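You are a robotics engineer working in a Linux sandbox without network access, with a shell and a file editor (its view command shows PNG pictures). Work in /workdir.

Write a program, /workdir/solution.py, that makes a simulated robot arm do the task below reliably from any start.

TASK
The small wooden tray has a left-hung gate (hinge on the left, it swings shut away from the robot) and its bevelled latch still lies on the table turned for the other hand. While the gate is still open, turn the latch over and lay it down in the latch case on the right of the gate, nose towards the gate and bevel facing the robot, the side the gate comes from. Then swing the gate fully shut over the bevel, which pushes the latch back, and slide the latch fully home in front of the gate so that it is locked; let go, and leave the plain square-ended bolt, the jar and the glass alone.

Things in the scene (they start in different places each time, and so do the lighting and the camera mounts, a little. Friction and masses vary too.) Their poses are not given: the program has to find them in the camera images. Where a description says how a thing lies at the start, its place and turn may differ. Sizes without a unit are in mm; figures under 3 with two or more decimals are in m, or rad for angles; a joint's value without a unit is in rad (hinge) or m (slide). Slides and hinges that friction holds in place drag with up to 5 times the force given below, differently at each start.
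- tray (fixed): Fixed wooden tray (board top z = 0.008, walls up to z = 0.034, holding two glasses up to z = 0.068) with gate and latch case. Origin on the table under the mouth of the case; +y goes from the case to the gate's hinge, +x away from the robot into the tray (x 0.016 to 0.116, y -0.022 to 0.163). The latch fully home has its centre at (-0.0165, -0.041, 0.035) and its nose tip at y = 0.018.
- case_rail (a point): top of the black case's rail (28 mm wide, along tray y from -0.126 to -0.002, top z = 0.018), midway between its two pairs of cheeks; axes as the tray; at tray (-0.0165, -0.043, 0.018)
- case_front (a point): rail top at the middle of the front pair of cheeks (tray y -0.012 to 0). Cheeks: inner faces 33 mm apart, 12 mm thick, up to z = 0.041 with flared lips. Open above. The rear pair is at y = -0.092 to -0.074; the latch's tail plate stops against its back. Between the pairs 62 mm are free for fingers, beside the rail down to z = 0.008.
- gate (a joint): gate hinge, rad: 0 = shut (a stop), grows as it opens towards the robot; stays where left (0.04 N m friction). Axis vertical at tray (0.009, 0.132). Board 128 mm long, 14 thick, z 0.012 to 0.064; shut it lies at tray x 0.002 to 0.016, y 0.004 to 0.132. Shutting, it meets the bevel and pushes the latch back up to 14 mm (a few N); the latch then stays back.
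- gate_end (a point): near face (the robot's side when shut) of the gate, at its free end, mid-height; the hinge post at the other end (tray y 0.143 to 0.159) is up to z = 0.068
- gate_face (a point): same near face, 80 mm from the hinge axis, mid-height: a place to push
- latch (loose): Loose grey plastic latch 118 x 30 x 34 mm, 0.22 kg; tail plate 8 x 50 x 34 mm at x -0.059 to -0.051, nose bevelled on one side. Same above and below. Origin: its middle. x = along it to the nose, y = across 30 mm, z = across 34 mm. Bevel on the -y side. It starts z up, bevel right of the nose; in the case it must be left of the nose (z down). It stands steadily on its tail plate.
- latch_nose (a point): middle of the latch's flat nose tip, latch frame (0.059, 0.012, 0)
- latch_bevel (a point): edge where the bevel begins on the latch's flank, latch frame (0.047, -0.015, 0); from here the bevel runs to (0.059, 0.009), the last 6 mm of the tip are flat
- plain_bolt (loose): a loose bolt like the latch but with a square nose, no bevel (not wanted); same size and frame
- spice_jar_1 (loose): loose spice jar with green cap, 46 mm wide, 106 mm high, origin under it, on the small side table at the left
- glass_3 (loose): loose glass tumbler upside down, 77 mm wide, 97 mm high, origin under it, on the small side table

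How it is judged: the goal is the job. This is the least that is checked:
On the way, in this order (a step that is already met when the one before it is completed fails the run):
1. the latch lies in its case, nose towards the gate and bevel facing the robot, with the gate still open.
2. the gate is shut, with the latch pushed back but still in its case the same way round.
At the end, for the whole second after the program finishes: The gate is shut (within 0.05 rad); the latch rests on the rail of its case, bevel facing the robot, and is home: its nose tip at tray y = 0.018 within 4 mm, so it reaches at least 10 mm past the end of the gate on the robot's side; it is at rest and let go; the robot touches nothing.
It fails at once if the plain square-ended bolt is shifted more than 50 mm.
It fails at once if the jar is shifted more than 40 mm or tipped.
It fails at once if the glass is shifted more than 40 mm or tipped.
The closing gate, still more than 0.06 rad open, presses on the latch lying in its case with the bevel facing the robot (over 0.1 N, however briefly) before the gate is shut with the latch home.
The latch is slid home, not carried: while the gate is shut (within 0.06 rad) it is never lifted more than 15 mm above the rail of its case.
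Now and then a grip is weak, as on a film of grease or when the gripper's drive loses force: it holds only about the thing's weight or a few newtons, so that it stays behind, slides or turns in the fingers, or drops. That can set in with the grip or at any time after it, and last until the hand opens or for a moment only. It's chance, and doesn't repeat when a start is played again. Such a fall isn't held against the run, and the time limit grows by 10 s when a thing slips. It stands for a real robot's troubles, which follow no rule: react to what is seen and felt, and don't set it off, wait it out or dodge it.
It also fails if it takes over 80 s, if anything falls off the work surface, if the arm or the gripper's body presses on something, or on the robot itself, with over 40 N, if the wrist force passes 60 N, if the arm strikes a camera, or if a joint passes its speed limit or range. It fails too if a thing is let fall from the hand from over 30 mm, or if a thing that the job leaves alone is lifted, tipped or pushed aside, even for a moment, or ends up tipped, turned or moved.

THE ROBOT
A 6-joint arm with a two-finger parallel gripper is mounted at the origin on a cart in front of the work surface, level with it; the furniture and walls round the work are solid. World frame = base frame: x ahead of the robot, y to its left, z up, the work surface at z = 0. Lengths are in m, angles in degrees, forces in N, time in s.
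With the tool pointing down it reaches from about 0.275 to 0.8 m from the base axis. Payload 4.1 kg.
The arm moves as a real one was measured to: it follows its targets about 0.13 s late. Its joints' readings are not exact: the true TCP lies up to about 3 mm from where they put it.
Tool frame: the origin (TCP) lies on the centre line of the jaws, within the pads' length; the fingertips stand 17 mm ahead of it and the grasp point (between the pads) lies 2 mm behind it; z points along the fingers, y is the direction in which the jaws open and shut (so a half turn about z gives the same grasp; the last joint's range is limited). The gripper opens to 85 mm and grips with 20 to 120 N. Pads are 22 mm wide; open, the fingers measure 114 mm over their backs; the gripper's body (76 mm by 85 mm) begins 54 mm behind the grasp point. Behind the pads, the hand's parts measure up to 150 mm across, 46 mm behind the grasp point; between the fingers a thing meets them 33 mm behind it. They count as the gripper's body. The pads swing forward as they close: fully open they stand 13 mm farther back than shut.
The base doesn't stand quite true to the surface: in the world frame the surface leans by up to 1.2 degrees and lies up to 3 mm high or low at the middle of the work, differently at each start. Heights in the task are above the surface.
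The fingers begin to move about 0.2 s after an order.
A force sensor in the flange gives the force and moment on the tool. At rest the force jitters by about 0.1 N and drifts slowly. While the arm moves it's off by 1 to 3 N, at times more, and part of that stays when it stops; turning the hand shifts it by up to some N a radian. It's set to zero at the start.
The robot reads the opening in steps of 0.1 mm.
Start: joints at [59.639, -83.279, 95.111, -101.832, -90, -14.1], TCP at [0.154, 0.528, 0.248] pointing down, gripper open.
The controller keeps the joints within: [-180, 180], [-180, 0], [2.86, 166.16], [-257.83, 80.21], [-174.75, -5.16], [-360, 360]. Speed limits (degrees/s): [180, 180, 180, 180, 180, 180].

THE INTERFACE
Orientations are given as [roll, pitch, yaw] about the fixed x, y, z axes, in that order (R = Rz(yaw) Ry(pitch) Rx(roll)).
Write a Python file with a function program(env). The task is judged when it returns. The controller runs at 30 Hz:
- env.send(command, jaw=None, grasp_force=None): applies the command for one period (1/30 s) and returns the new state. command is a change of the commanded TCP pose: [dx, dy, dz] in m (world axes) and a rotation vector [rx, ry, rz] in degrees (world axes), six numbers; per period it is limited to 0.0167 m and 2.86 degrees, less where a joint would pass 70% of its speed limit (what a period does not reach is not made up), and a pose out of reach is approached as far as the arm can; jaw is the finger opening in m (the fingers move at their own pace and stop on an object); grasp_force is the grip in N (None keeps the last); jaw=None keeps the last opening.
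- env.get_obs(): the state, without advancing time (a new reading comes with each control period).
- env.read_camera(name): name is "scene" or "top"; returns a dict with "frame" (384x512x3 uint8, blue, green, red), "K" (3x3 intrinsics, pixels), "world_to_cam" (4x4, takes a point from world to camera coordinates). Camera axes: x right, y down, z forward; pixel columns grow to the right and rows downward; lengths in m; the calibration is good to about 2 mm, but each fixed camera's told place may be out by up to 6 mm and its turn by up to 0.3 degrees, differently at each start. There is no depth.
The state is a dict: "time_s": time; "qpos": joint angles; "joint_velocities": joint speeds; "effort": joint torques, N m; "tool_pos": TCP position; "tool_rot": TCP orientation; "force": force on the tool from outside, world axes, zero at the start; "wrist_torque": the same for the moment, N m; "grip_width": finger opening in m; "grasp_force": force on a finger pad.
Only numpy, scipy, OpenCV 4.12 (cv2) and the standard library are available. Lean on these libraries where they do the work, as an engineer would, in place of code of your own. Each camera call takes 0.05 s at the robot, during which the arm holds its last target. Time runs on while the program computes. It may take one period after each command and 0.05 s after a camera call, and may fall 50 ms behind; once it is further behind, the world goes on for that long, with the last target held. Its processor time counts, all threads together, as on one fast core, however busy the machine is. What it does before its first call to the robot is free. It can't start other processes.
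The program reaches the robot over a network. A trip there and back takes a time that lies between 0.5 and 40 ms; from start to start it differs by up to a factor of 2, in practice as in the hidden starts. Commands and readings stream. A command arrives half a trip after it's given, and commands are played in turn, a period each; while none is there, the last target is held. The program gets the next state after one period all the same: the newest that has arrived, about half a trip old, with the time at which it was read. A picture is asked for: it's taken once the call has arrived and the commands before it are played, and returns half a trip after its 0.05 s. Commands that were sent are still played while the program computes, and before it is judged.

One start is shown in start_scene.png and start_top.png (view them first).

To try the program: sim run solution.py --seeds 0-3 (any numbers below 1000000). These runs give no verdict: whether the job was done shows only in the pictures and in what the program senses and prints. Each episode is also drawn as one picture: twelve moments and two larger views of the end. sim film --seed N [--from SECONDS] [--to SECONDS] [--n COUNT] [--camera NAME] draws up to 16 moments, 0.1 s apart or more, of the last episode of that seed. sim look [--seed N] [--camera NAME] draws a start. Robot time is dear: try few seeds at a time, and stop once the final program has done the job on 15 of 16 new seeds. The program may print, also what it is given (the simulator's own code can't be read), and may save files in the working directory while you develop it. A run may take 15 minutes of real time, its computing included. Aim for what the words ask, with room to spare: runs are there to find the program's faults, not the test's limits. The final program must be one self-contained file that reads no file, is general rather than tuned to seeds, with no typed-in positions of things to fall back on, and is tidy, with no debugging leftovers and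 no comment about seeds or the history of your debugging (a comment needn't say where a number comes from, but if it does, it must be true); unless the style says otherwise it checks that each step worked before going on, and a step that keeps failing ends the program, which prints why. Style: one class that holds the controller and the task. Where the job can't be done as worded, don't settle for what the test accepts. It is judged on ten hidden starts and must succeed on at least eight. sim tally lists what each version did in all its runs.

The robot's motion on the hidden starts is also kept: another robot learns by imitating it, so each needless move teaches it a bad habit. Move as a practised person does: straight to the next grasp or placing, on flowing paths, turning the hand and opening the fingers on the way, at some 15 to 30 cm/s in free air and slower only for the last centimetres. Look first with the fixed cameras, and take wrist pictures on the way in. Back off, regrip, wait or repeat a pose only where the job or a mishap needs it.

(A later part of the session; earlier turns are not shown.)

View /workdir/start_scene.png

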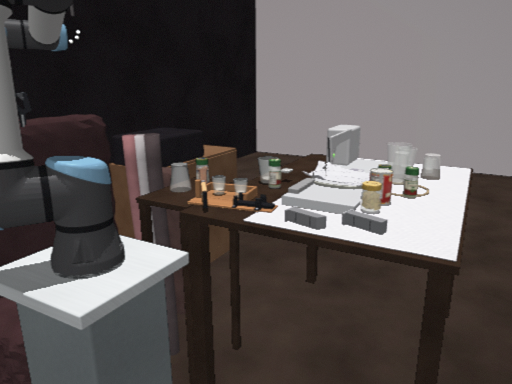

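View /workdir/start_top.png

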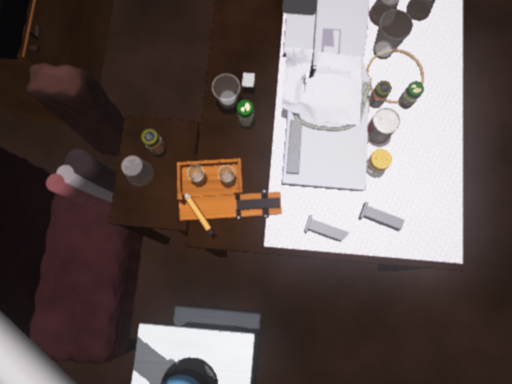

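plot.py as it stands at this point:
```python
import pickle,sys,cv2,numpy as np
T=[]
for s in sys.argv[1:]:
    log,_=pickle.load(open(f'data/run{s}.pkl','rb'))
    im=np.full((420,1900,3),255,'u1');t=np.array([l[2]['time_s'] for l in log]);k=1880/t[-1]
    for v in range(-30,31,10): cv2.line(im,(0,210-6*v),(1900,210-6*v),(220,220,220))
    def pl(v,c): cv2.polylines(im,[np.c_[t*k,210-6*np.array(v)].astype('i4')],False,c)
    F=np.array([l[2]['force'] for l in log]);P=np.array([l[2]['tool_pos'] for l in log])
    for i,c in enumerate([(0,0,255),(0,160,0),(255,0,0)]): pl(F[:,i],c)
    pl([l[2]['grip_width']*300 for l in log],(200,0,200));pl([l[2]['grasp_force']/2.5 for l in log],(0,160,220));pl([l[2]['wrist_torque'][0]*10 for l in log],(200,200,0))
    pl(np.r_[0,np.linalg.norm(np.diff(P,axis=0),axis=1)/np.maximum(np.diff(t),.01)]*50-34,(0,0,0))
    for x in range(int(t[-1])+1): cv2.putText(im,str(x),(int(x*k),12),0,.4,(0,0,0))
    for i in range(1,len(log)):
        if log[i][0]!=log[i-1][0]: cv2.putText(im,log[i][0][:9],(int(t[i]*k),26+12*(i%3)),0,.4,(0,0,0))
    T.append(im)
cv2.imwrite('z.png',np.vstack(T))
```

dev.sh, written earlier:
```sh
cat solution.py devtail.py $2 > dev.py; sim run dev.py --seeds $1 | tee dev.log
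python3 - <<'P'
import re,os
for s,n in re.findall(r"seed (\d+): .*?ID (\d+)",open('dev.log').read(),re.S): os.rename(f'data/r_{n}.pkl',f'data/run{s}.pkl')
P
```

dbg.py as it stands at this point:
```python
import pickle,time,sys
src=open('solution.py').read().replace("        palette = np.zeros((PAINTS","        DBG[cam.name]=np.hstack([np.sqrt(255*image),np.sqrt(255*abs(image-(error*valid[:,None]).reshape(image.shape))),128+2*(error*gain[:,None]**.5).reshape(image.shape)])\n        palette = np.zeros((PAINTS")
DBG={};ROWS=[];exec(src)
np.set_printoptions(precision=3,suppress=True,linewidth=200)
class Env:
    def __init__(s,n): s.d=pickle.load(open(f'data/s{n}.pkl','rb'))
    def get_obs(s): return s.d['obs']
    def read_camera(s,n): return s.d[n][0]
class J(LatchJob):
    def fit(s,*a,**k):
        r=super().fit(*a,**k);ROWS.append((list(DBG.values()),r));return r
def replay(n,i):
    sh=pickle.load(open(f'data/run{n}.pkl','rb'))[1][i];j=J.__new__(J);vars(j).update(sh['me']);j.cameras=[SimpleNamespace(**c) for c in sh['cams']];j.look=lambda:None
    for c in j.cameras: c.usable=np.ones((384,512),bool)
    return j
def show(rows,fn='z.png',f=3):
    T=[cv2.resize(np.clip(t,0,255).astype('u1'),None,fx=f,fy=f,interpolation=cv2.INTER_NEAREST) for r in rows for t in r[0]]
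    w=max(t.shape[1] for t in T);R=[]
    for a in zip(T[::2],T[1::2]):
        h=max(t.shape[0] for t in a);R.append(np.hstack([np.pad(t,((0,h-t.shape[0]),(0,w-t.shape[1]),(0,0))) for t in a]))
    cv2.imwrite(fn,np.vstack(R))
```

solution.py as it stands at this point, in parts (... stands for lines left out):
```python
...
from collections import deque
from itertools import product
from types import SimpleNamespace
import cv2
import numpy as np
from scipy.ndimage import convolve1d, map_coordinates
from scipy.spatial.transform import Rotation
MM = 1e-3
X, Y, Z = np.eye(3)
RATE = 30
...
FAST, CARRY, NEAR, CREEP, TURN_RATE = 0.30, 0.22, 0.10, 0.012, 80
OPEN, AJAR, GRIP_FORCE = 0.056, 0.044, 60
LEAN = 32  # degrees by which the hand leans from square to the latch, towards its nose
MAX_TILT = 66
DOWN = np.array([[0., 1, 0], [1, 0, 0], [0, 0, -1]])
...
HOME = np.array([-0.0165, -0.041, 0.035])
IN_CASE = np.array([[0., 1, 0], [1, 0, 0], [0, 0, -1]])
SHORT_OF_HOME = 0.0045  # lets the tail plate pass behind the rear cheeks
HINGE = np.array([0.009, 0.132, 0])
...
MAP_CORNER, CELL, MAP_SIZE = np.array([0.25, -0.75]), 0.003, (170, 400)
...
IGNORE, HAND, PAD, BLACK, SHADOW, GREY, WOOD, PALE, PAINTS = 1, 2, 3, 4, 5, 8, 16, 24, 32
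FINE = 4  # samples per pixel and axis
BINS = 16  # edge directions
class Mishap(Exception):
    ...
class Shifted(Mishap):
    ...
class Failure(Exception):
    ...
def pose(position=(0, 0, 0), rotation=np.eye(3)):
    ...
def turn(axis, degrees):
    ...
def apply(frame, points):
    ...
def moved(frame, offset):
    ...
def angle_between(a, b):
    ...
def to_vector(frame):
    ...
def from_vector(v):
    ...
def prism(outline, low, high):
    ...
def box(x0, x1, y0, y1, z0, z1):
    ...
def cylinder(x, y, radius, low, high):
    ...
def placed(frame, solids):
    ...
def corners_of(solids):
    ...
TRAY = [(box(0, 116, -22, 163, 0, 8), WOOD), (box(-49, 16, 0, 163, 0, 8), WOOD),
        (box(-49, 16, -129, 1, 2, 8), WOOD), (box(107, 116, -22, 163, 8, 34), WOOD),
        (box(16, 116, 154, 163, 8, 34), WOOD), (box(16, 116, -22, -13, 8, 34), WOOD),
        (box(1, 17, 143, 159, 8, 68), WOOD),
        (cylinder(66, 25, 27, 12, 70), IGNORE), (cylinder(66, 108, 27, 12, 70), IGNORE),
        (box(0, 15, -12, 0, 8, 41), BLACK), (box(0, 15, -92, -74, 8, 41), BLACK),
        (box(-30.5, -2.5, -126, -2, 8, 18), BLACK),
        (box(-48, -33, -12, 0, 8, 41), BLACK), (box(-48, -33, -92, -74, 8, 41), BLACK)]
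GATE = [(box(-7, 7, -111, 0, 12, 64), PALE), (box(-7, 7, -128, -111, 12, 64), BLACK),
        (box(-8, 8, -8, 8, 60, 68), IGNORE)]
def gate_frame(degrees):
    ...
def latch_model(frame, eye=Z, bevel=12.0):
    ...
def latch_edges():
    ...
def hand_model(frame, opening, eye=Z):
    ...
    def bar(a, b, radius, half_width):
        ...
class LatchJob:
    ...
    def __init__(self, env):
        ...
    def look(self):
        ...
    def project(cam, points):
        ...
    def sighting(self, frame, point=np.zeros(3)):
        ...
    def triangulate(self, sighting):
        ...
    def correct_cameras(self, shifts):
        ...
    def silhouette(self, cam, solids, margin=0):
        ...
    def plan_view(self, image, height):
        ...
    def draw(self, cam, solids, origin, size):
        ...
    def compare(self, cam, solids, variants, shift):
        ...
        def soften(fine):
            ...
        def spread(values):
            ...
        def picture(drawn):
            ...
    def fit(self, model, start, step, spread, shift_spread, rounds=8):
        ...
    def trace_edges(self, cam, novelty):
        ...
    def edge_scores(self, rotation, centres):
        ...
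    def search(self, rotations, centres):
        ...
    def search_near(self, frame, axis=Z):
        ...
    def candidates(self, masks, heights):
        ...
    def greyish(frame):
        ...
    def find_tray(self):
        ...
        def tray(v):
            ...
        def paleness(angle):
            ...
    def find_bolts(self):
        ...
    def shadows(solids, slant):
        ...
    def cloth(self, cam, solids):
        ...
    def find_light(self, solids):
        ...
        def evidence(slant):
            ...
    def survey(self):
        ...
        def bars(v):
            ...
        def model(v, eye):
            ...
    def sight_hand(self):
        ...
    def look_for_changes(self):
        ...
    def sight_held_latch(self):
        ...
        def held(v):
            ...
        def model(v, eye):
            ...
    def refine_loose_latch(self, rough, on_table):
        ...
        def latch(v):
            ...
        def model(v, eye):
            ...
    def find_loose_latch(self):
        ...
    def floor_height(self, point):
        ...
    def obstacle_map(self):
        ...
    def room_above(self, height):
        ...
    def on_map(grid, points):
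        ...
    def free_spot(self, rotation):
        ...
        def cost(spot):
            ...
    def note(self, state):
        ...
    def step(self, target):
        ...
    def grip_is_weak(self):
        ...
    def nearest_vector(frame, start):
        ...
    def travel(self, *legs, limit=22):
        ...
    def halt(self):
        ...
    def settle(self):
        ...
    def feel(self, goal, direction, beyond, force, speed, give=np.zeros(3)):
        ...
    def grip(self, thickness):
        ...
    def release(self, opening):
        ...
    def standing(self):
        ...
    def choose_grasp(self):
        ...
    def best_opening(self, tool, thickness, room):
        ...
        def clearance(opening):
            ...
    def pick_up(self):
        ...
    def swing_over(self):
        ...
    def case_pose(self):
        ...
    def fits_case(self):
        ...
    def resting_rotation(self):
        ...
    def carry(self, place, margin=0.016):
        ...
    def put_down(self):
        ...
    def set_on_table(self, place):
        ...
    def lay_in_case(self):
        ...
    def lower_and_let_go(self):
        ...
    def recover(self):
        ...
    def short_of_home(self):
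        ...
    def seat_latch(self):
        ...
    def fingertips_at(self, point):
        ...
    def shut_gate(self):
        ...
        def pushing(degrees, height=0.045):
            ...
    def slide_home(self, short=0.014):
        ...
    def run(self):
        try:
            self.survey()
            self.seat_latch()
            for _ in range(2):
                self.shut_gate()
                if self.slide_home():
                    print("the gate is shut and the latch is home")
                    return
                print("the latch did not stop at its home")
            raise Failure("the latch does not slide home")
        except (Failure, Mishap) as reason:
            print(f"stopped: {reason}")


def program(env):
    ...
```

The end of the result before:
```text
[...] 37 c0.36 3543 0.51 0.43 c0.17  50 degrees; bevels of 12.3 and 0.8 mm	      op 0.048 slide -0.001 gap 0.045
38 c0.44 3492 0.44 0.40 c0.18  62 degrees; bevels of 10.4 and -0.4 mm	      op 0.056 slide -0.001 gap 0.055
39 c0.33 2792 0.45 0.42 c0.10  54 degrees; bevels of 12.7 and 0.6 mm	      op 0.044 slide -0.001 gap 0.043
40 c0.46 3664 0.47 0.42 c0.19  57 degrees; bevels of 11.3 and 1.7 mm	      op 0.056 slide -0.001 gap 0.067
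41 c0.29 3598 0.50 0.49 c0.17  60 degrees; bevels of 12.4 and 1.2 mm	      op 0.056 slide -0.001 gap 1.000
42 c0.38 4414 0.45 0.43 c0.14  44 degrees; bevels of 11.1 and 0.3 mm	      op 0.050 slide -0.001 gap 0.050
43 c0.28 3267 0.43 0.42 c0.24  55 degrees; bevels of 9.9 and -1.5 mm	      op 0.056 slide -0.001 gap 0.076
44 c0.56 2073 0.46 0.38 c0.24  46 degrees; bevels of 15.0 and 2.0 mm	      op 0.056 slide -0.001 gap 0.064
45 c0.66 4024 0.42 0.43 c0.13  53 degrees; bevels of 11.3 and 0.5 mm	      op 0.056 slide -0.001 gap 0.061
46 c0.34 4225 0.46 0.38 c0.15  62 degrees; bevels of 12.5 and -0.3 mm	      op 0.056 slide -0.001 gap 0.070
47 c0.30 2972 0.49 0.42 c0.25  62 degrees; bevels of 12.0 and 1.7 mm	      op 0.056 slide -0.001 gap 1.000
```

```bash
cd /workdir; cat > brief.py <<'E'
import re
for b in re.split(r'(?m)^(?=seed \d+:)',open('dev.log').read())[1:]:
    L=[l for l in b.splitlines() if 'drawn' not in l]
    if len(L)<=27 and 'latch is home' in b: print(L[0][:24],L[1][-45:],L[3][-18:],'feel',re.findall(r'feel (\S+)',b),re.findall(r'grip .* (w\S+)',b),re.findall(r'feel \S+ (\[.*?\])',b)[1])
    else: print('\n'.join(L))
E
bash dev.sh 100-111 >/dev/null; python3 brief.py
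```

```text
seed 100: ran (24.18 s,  mit): {'wrist_N': 23.49, 'joint_speed': 0.48} of 11.4 and 1.7 mm feel ['0.4', '-1.3', '-0.6', '0.0'] ['w29.2', 'w29.2'] [ -1.4   0.1 -34.9]
seed 101: ran (23.07 s,  mit): {'wrist_N': 15.71, 'joint_speed': 0.57} of 14.0 and 1.8 mm feel ['-1.5', '-0.4', '-1.4', '0.8'] ['w29.2', 'w29.2'] [ -0.9   0.6 -37.5]
seed 102: ran (28.62 s, 1.68 s of it while the program computed)
  peaks (forces smoothed over 0.04 s; joint_speed as a share of its limit): {'wrist_N': 24.59, 'joint_speed': 0.54}
  printed:
    gate open by 56 degrees; bevels of 12.2 and 0.4 mm
    0.0-0.1 survey
        fit [] [-0.1 -2.   1.   0.7] c0.46
    5.0-5.2 sight_hand
    6.1-6.6 grip [-5.3  0.   6.7] w29.2
    6.6-8.5 carry [-5.3  0.   6.7] w29.2
        fit [ 0. -0.  8.] [-0.7 -0.  -0.5 -0.3] c0.29
    8.5-8.7 sight_held_latch [ 3.2  0.  12.7] w29.2
        feel None [  0.    0.  -12.3] [ 0.3  1.  -0.4]
    the latch is not sure to stand
        fit [-0.  -0.   0.  -0.   0.   0.4] [-0.3 -0.2  0.3  0.4] c0.20
        fit [-0.  -0.  -0.  -0.   0.  -0.2] [-0.6 -0.1 -0.2  0.1] c0.34
    12.6-12.7 find_loose_latch 0.4039203 [ 508.7 -348.6   59.5] [0. 0. 1.] [ 0.1  1.  -0. ]
    10.2-12.7 recover
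        fit [] [0.4 0.2 0.5 0.4] c0.35
    15.1-15.3 sight_hand
    16.2-16.7 grip [3.1 0.  3.2] w29.2
    16.7-18.5 carry [3.1 0.  3.2] w29.2
        fit [-0.   0.   0.8] [-0.  -0.4 -0.3 -0.5] c0.18
    18.5-18.7 sight_held_latch [2.9 0.  4.5] w29.2
        feel 0.4 [ -0.9   0.8 -39.8] [-3.5  2.4 16.1]
    18.7-20.5 lay_in_case
        feel -1.1 [ 7.3 -2.9  0. ] [-16.5   1.3  12.4]
    20.5-24.2 shut_gate
        feel -1.0 [ 1.5 24.9  0. ] [  0.8 -14.   -1.4]
    24.2-27.3 slide_home
    the gate is shut and the latch is home
    ID 2834298
seed 103: ran (23.88 s,  mit): {'wrist_N': 18.87, 'joint_speed': 0.63} of 11.9 and 1.1 mm feel ['-1.4', '-0.7', '-1.6', '0.1'] ['w29.2', 'w29.2'] [ -1.7  -0.2 -37.8]
seed 104: ran (23.13 s,  mit): {'wrist_N': 19.19, 'joint_speed': 0.45} of 12.7 and 0.4 mm feel ['-2.0', '0.3', '-0.5', '0.2'] ['w29.2', 'w29.2'] [ -0.4   1.4 -39.5]
seed 105: ran (23.32 s,  mit): {'wrist_N': 20.73, 'joint_speed': 0.62} of 12.6 and 0.6 mm feel ['-0.6', '-1.6', '-1.7', '-0.1'] ['w29.2', 'w29.2'] [ -2.2   0.7 -36.4]
seed 106: ran (28.29 s, 1.43 s of it while the program computed)
  peaks (forces smoothed over 0.04 s; joint_speed as a share of its limit): {'wrist_N': 17.91, 'joint_speed': 0.55}
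  printed:
    gate open by 62 degrees; bevels of 12.4 and 1.0 mm
    0.0-0.1 survey
        fit [] [ 2.1  1.6  0.3 -1.4] c0.37
    5.0-5.2 sight_hand
    6.2-6.7 grip [-5.3  0.   6.7] w29.2
    6.7-8.6 carry [-5.3  0.   6.7] w29.2
        fit [ 0.  -0.   0.9] [-0.1 -0.2 -0.   0.2] c0.25
    8.6-8.7 sight_held_latch [-4.3  0.   5.6] w29.2
        feel -1.6 [  0.   -0.  -12.4] [-0.6  1.4  6.4]
    8.7-9.7 set_on_table
    11.5-12.0 grip [3.1 0.  3.1] w29.2
    9.7-12.0 swing_over [3.1 0.  3.1] w29.2
    12.0-13.8 carry [3.1 0.  3.1] w29.2
        fit [ 0.  -0.  -0.3] [ 0.2 -0.5 -0.2  0. ] c0.35
    13.8-14.0 sight_held_latch [-37.    0.   30.5] w29.2
    the latch has moved in the fingers
    14.0-16.2 carry [-37.    0.   30.5] w29.2
        fit [-0.   0.  -1.1] [-0.1  0.7  0.2 -0.1] c0.30
    16.2-16.4 sight_held_latch [1.1 0.  5.7] w29.2
    the latch has moved in the fingers
    16.4-18.3 carry [1.1 0.  5.7] w29.2
        fit [0.  0.  0.5] [ 0.2 -1.  -0.3 -0.1] c0.21
    18.3-18.5 sight_held_latch [1.4 0.  6.2] w29.2
        feel -0.6 [ -2.7   0.5 -37.6] [-1.3  1.4 10.7]
    18.5-20.1 lay_in_case
        feel -2.0 [ 6.6 -2.5  0. ] [-11.8   1.3  10.3]
    20.1-23.8 shut_gate
        feel -0.0 [ 0.3 26.   0. ] [ -0.1 -11.1  -3.5]
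    23.8-27.0 slide_home
    the gate is shut and the latch is home
    ID 2436647
seed 107: ran (23.54 s,  mit): {'wrist_N': 19.09, 'joint_speed': 0.63} f 15.0 and -1.0 mm feel ['-1.0', '-0.2', '-0.5', '1.1'] ['w29.2', 'w29.2'] [ -0.4   0.7 -38.7]
seed 108: ran (23.2 s, 1 imit): {'wrist_N': 20.79, 'joint_speed': 0.5} f 12.1 and -1.3 mm feel ['-2.6', '-0.6', '-2.1', '-0.8'] ['w29.2', 'w29.2'] [ -0.5   0.4 -37.2]
seed 109: ran (23.42 s,  mit): {'wrist_N': 19.45, 'joint_speed': 0.47} of 14.2 and 2.1 mm feel ['-2.4', '-1.6', '-1.6', '1.1'] ['w29.2', 'w29.2'] [ -1.    0.4 -38.6]
seed 110: ran (24.67 s,  mit): {'wrist_N': 20.42, 'joint_speed': 0.53} f 11.0 and -1.6 mm feel ['-2.6', '-0.8', '-1.7', '1.4'] ['w29.2', 'way', 'w29.2'] [ -0.5  -0.4 -37.5]
seed 111: ran (24.07 s,  mit): {'wrist_N': 19.61, 'joint_speed': 0.65} of 11.7 and 0.8 mm feel ['-0.9', '-0.4', '-0.5', '1.0'] ['w29.2', 'w29.2'] [ -1.9   0.5 -38. ]
```

```bash
cd /workdir; python3 plot.py 102 106 110; sed -n '/seed 110:/,/ID/p' dev.log; cat > t7.py <<'E'
from dbg import *
class K(J):
    def search_near(s,*a):
        r=super().search_near(*a);print('%.2f'%r[0],((np.linalg.inv(s.tool)@r[1])[:3,3]*1e3).round(),end=' ');return r
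R=[]
for n in [0,1,6,7,9,18,25,35,40,*range(100,112)]:
    sh=pickle.load(open(f'data/run{n}.pkl','rb'))[1]
    for i,x in enumerate(sh):
        if x['ph']=='sight_held_latch':
            j=replay(n,i);j.__class__=K;j.faltered=getattr(j,'faltered',False);print(n,i,j.faltered,end=' ');j.sight_held_latch();print('c%.2f'%ROWS[-1][1][2])
            if n in(106,102):R.append(ROWS[-1])
show(R,'z2.png')
E
python3 t7.py
```

View /workdir/z.png

View /workdir/z2.png

```text
seed 110: ran (24.67 s, 1.18 s of it while the program computed)
  peaks (forces smoothed over 0.04 s; joint_speed as a share of its limit): {'wrist_N': 20.42, 'joint_speed': 0.53}
  printed:
    gate open by 48 degrees; bevels of 11.0 and -1.6 mm
    0.0-0.1 survey
        fit [] [1.2 3.6 1.4 0.3] c0.52
    4.8-5.0 sight_hand
    6.0-6.5 grip [-5.3  0.   6.7] w29.2
    the grip has given way
    7.9-9.1 carry [-5.3  0.   6.7] w29.0
        fit [-0.  -0.  -0.3] [-0.1 -0.1 -0.3  0.2] c0.25
    9.1-9.2 sight_held_latch [-4.3  0.   8.7] w29.0
        feel -2.6 [  0.   -0.1 -44.1] [-2.2  1.5 10. ]
    9.2-10.9 set_on_table
    12.6-13.1 grip [3.1 0.  3.2] w29.2
    10.9-13.1 swing_over [3.1 0.  3.2] w29.2
    13.1-14.9 carry [3.1 0.  3.2] w29.2
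        fit [ 0.   0.  -0.1] [-0.  -0.2 -0.1 -0.1] c0.15
    14.9-15.1 sight_held_latch [3.8 0.  3.9] w29.2
        feel -0.8 [ -0.5  -0.4 -37.5] [-2.9  2.6 13.6]
    15.1-16.8 lay_in_case
        feel -1.7 [ 6.9 -2.4  0. ] [-15.1   1.1  10.8]
    16.8-20.1 shut_gate
        feel 1.4 [-0.  27.4  0. ] [  1.1 -12.9  -2.1]
    20.1-23.4 slide_home
    the gate is shut and the latch is home
    ID 2483267
0 2 False 0.18 [-8. -4.  5.] 0.19 [-7.  2.  5.] c0.31
0 3 False 0.21 [7. 2. 9.] 0.21 [6. 2. 6.] c0.15
1 2 False 0.24 [-8. -2. 12.] 0.23 [-4.  4.  8.] c0.29
1 3 False 0.24 [-1.  2.  2.] 0.24 [1. 4. 4.] c0.16
6 2 False 0.25 [-2.  0.  5.] 0.25 [-4. -0.  5.] c0.22
6 3 False 0.23 [4. 2. 4.] 0.23 [4. 2. 5.] c0.15
7 2 False 0.25 [-7.  2. 13.] 0.25 [-3.  0. 15.] c0.25
7 3 False 0.22 [1. 2. 4.] 0.22 [2. 4. 4.] c0.14
9 2 False 0.25 [-11.   2.  14.] 0.26 [-6.  4.  7.] c0.29
9 3 False 0.23 [1. 4. 3.] 0.23 [3. 6. 3.] c0.16
18 2 False 0.26 [-8. -4.  6.] 0.26 [-7. -4.  6.] c0.25
18 3 False 0.23 [ 3. -0.  6.] 0.22 [2. 0. 6.] c0.16
25 2 False 0.17 [-5.  2.  6.] 0.17 [-4.  2.  5.] c0.21
25 3 False 0.20 [2. 2. 5.] 0.20 [4. 4. 7.] c0.14
35 2 False 0.24 [-4.  2.  8.] 0.24 [-4.  2.  8.] c0.26
35 3 False 0.23 [4. 0. 4.] 0.23 [2. 2. 2.] c0.17
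40 2 False 0.27 [-9. -4.  8.] 0.27 [-7. -2.  9.] c0.24
40 3 False 0.24 [5. 4. 5.] 0.24 [4. 2. 5.] c0.16
100 2 False 0.22 [-1.  2.  9.] 0.23 [-2.  0.  9.] c0.25
100 3 False 0.20 [ 6. -0.  7.] 0.20 [7. 2. 8.] c0.13
101 2 False 0.25 [-5. -0.  9.] 0.25 [-4.  0.  8.] c0.26
101 3 False 0.22 [ 6.  4. 11.] 0.21 [3. 2. 8.] c0.15
102 2 False 0.26 [ 0. -0. 16.] 0.21 [-0.  0. 10.] c0.29
102 5 False 0.24 [1. 2. 3.] 0.23 [3. 2. 6.] c0.18
103 2 False 0.24 [-4.  2.  8.] 0.24 [-3.  4. 11.] c0.32
103 3 False 0.22 [4. 0. 4.] 0.22 [3. 0. 3.] c0.16
104 2 False 0.25 [-5.  2.  6.] 0.24 [-4. -0.  5.] c0.27
104 3 False 0.23 [1. 2. 6.] 0.23 [2. 4. 4.] c0.16
105 2 False 0.20 [-11.   4.  13.] 0.20 [-6.  4. 11.] c0.30
105 3 False 0.19 [-16.   0.   8.] 0.20 [ 3.  6. 10.] c0.16
106 2 False 0.25 [-1.  0. 10.] 0.25 [-4. -2.  8.] c0.25
106 3 False 0.23 [-38.   4.  31.] 0.19 [2. 0. 9.] c0.35
106 4 False 0.30 [2. 0. 5.] 0.08 [-32.  -6.  32.] c0.30
106 5 False 0.20 [4. 2. 9.] 0.20 [2. 2. 7.] c0.21
107 2 False 0.25 [-3.  4.  7.] 0.25 [-4.  2.  8.] c0.23
107 3 False 0.24 [ 4. -0.  8.] 0.24 [3. 2. 8.] c0.16
108 2 False 0.22 [-5. -2.  6.] 0.22 [-6.  4.  8.] c0.24
108 3 False 0.22 [ 6.  4. 11.] 0.22 [5. 0. 9.] c0.17
109 2 False 0.27 [-3.  4. 14.] 0.24 [-5.  0.  9.] c0.25
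109 3 False 0.23 [3. 4. 5.] 0.24 [2. 2. 4.] c0.14
110 2 True 0.32 [-3. -2. 10.] c0.25
110 3 False 0.26 [ 5.  2. 10.] 0.26 [ 5. -0.  9.] c0.15
111 2 False 0.23 [-3.  2.  6.] 0.23 [-3.  0.  6.] c0.26
111 3 False 0.22 [ 1. -0.  3.] 0.22 [ 0. -2.  2.] c0.20
```

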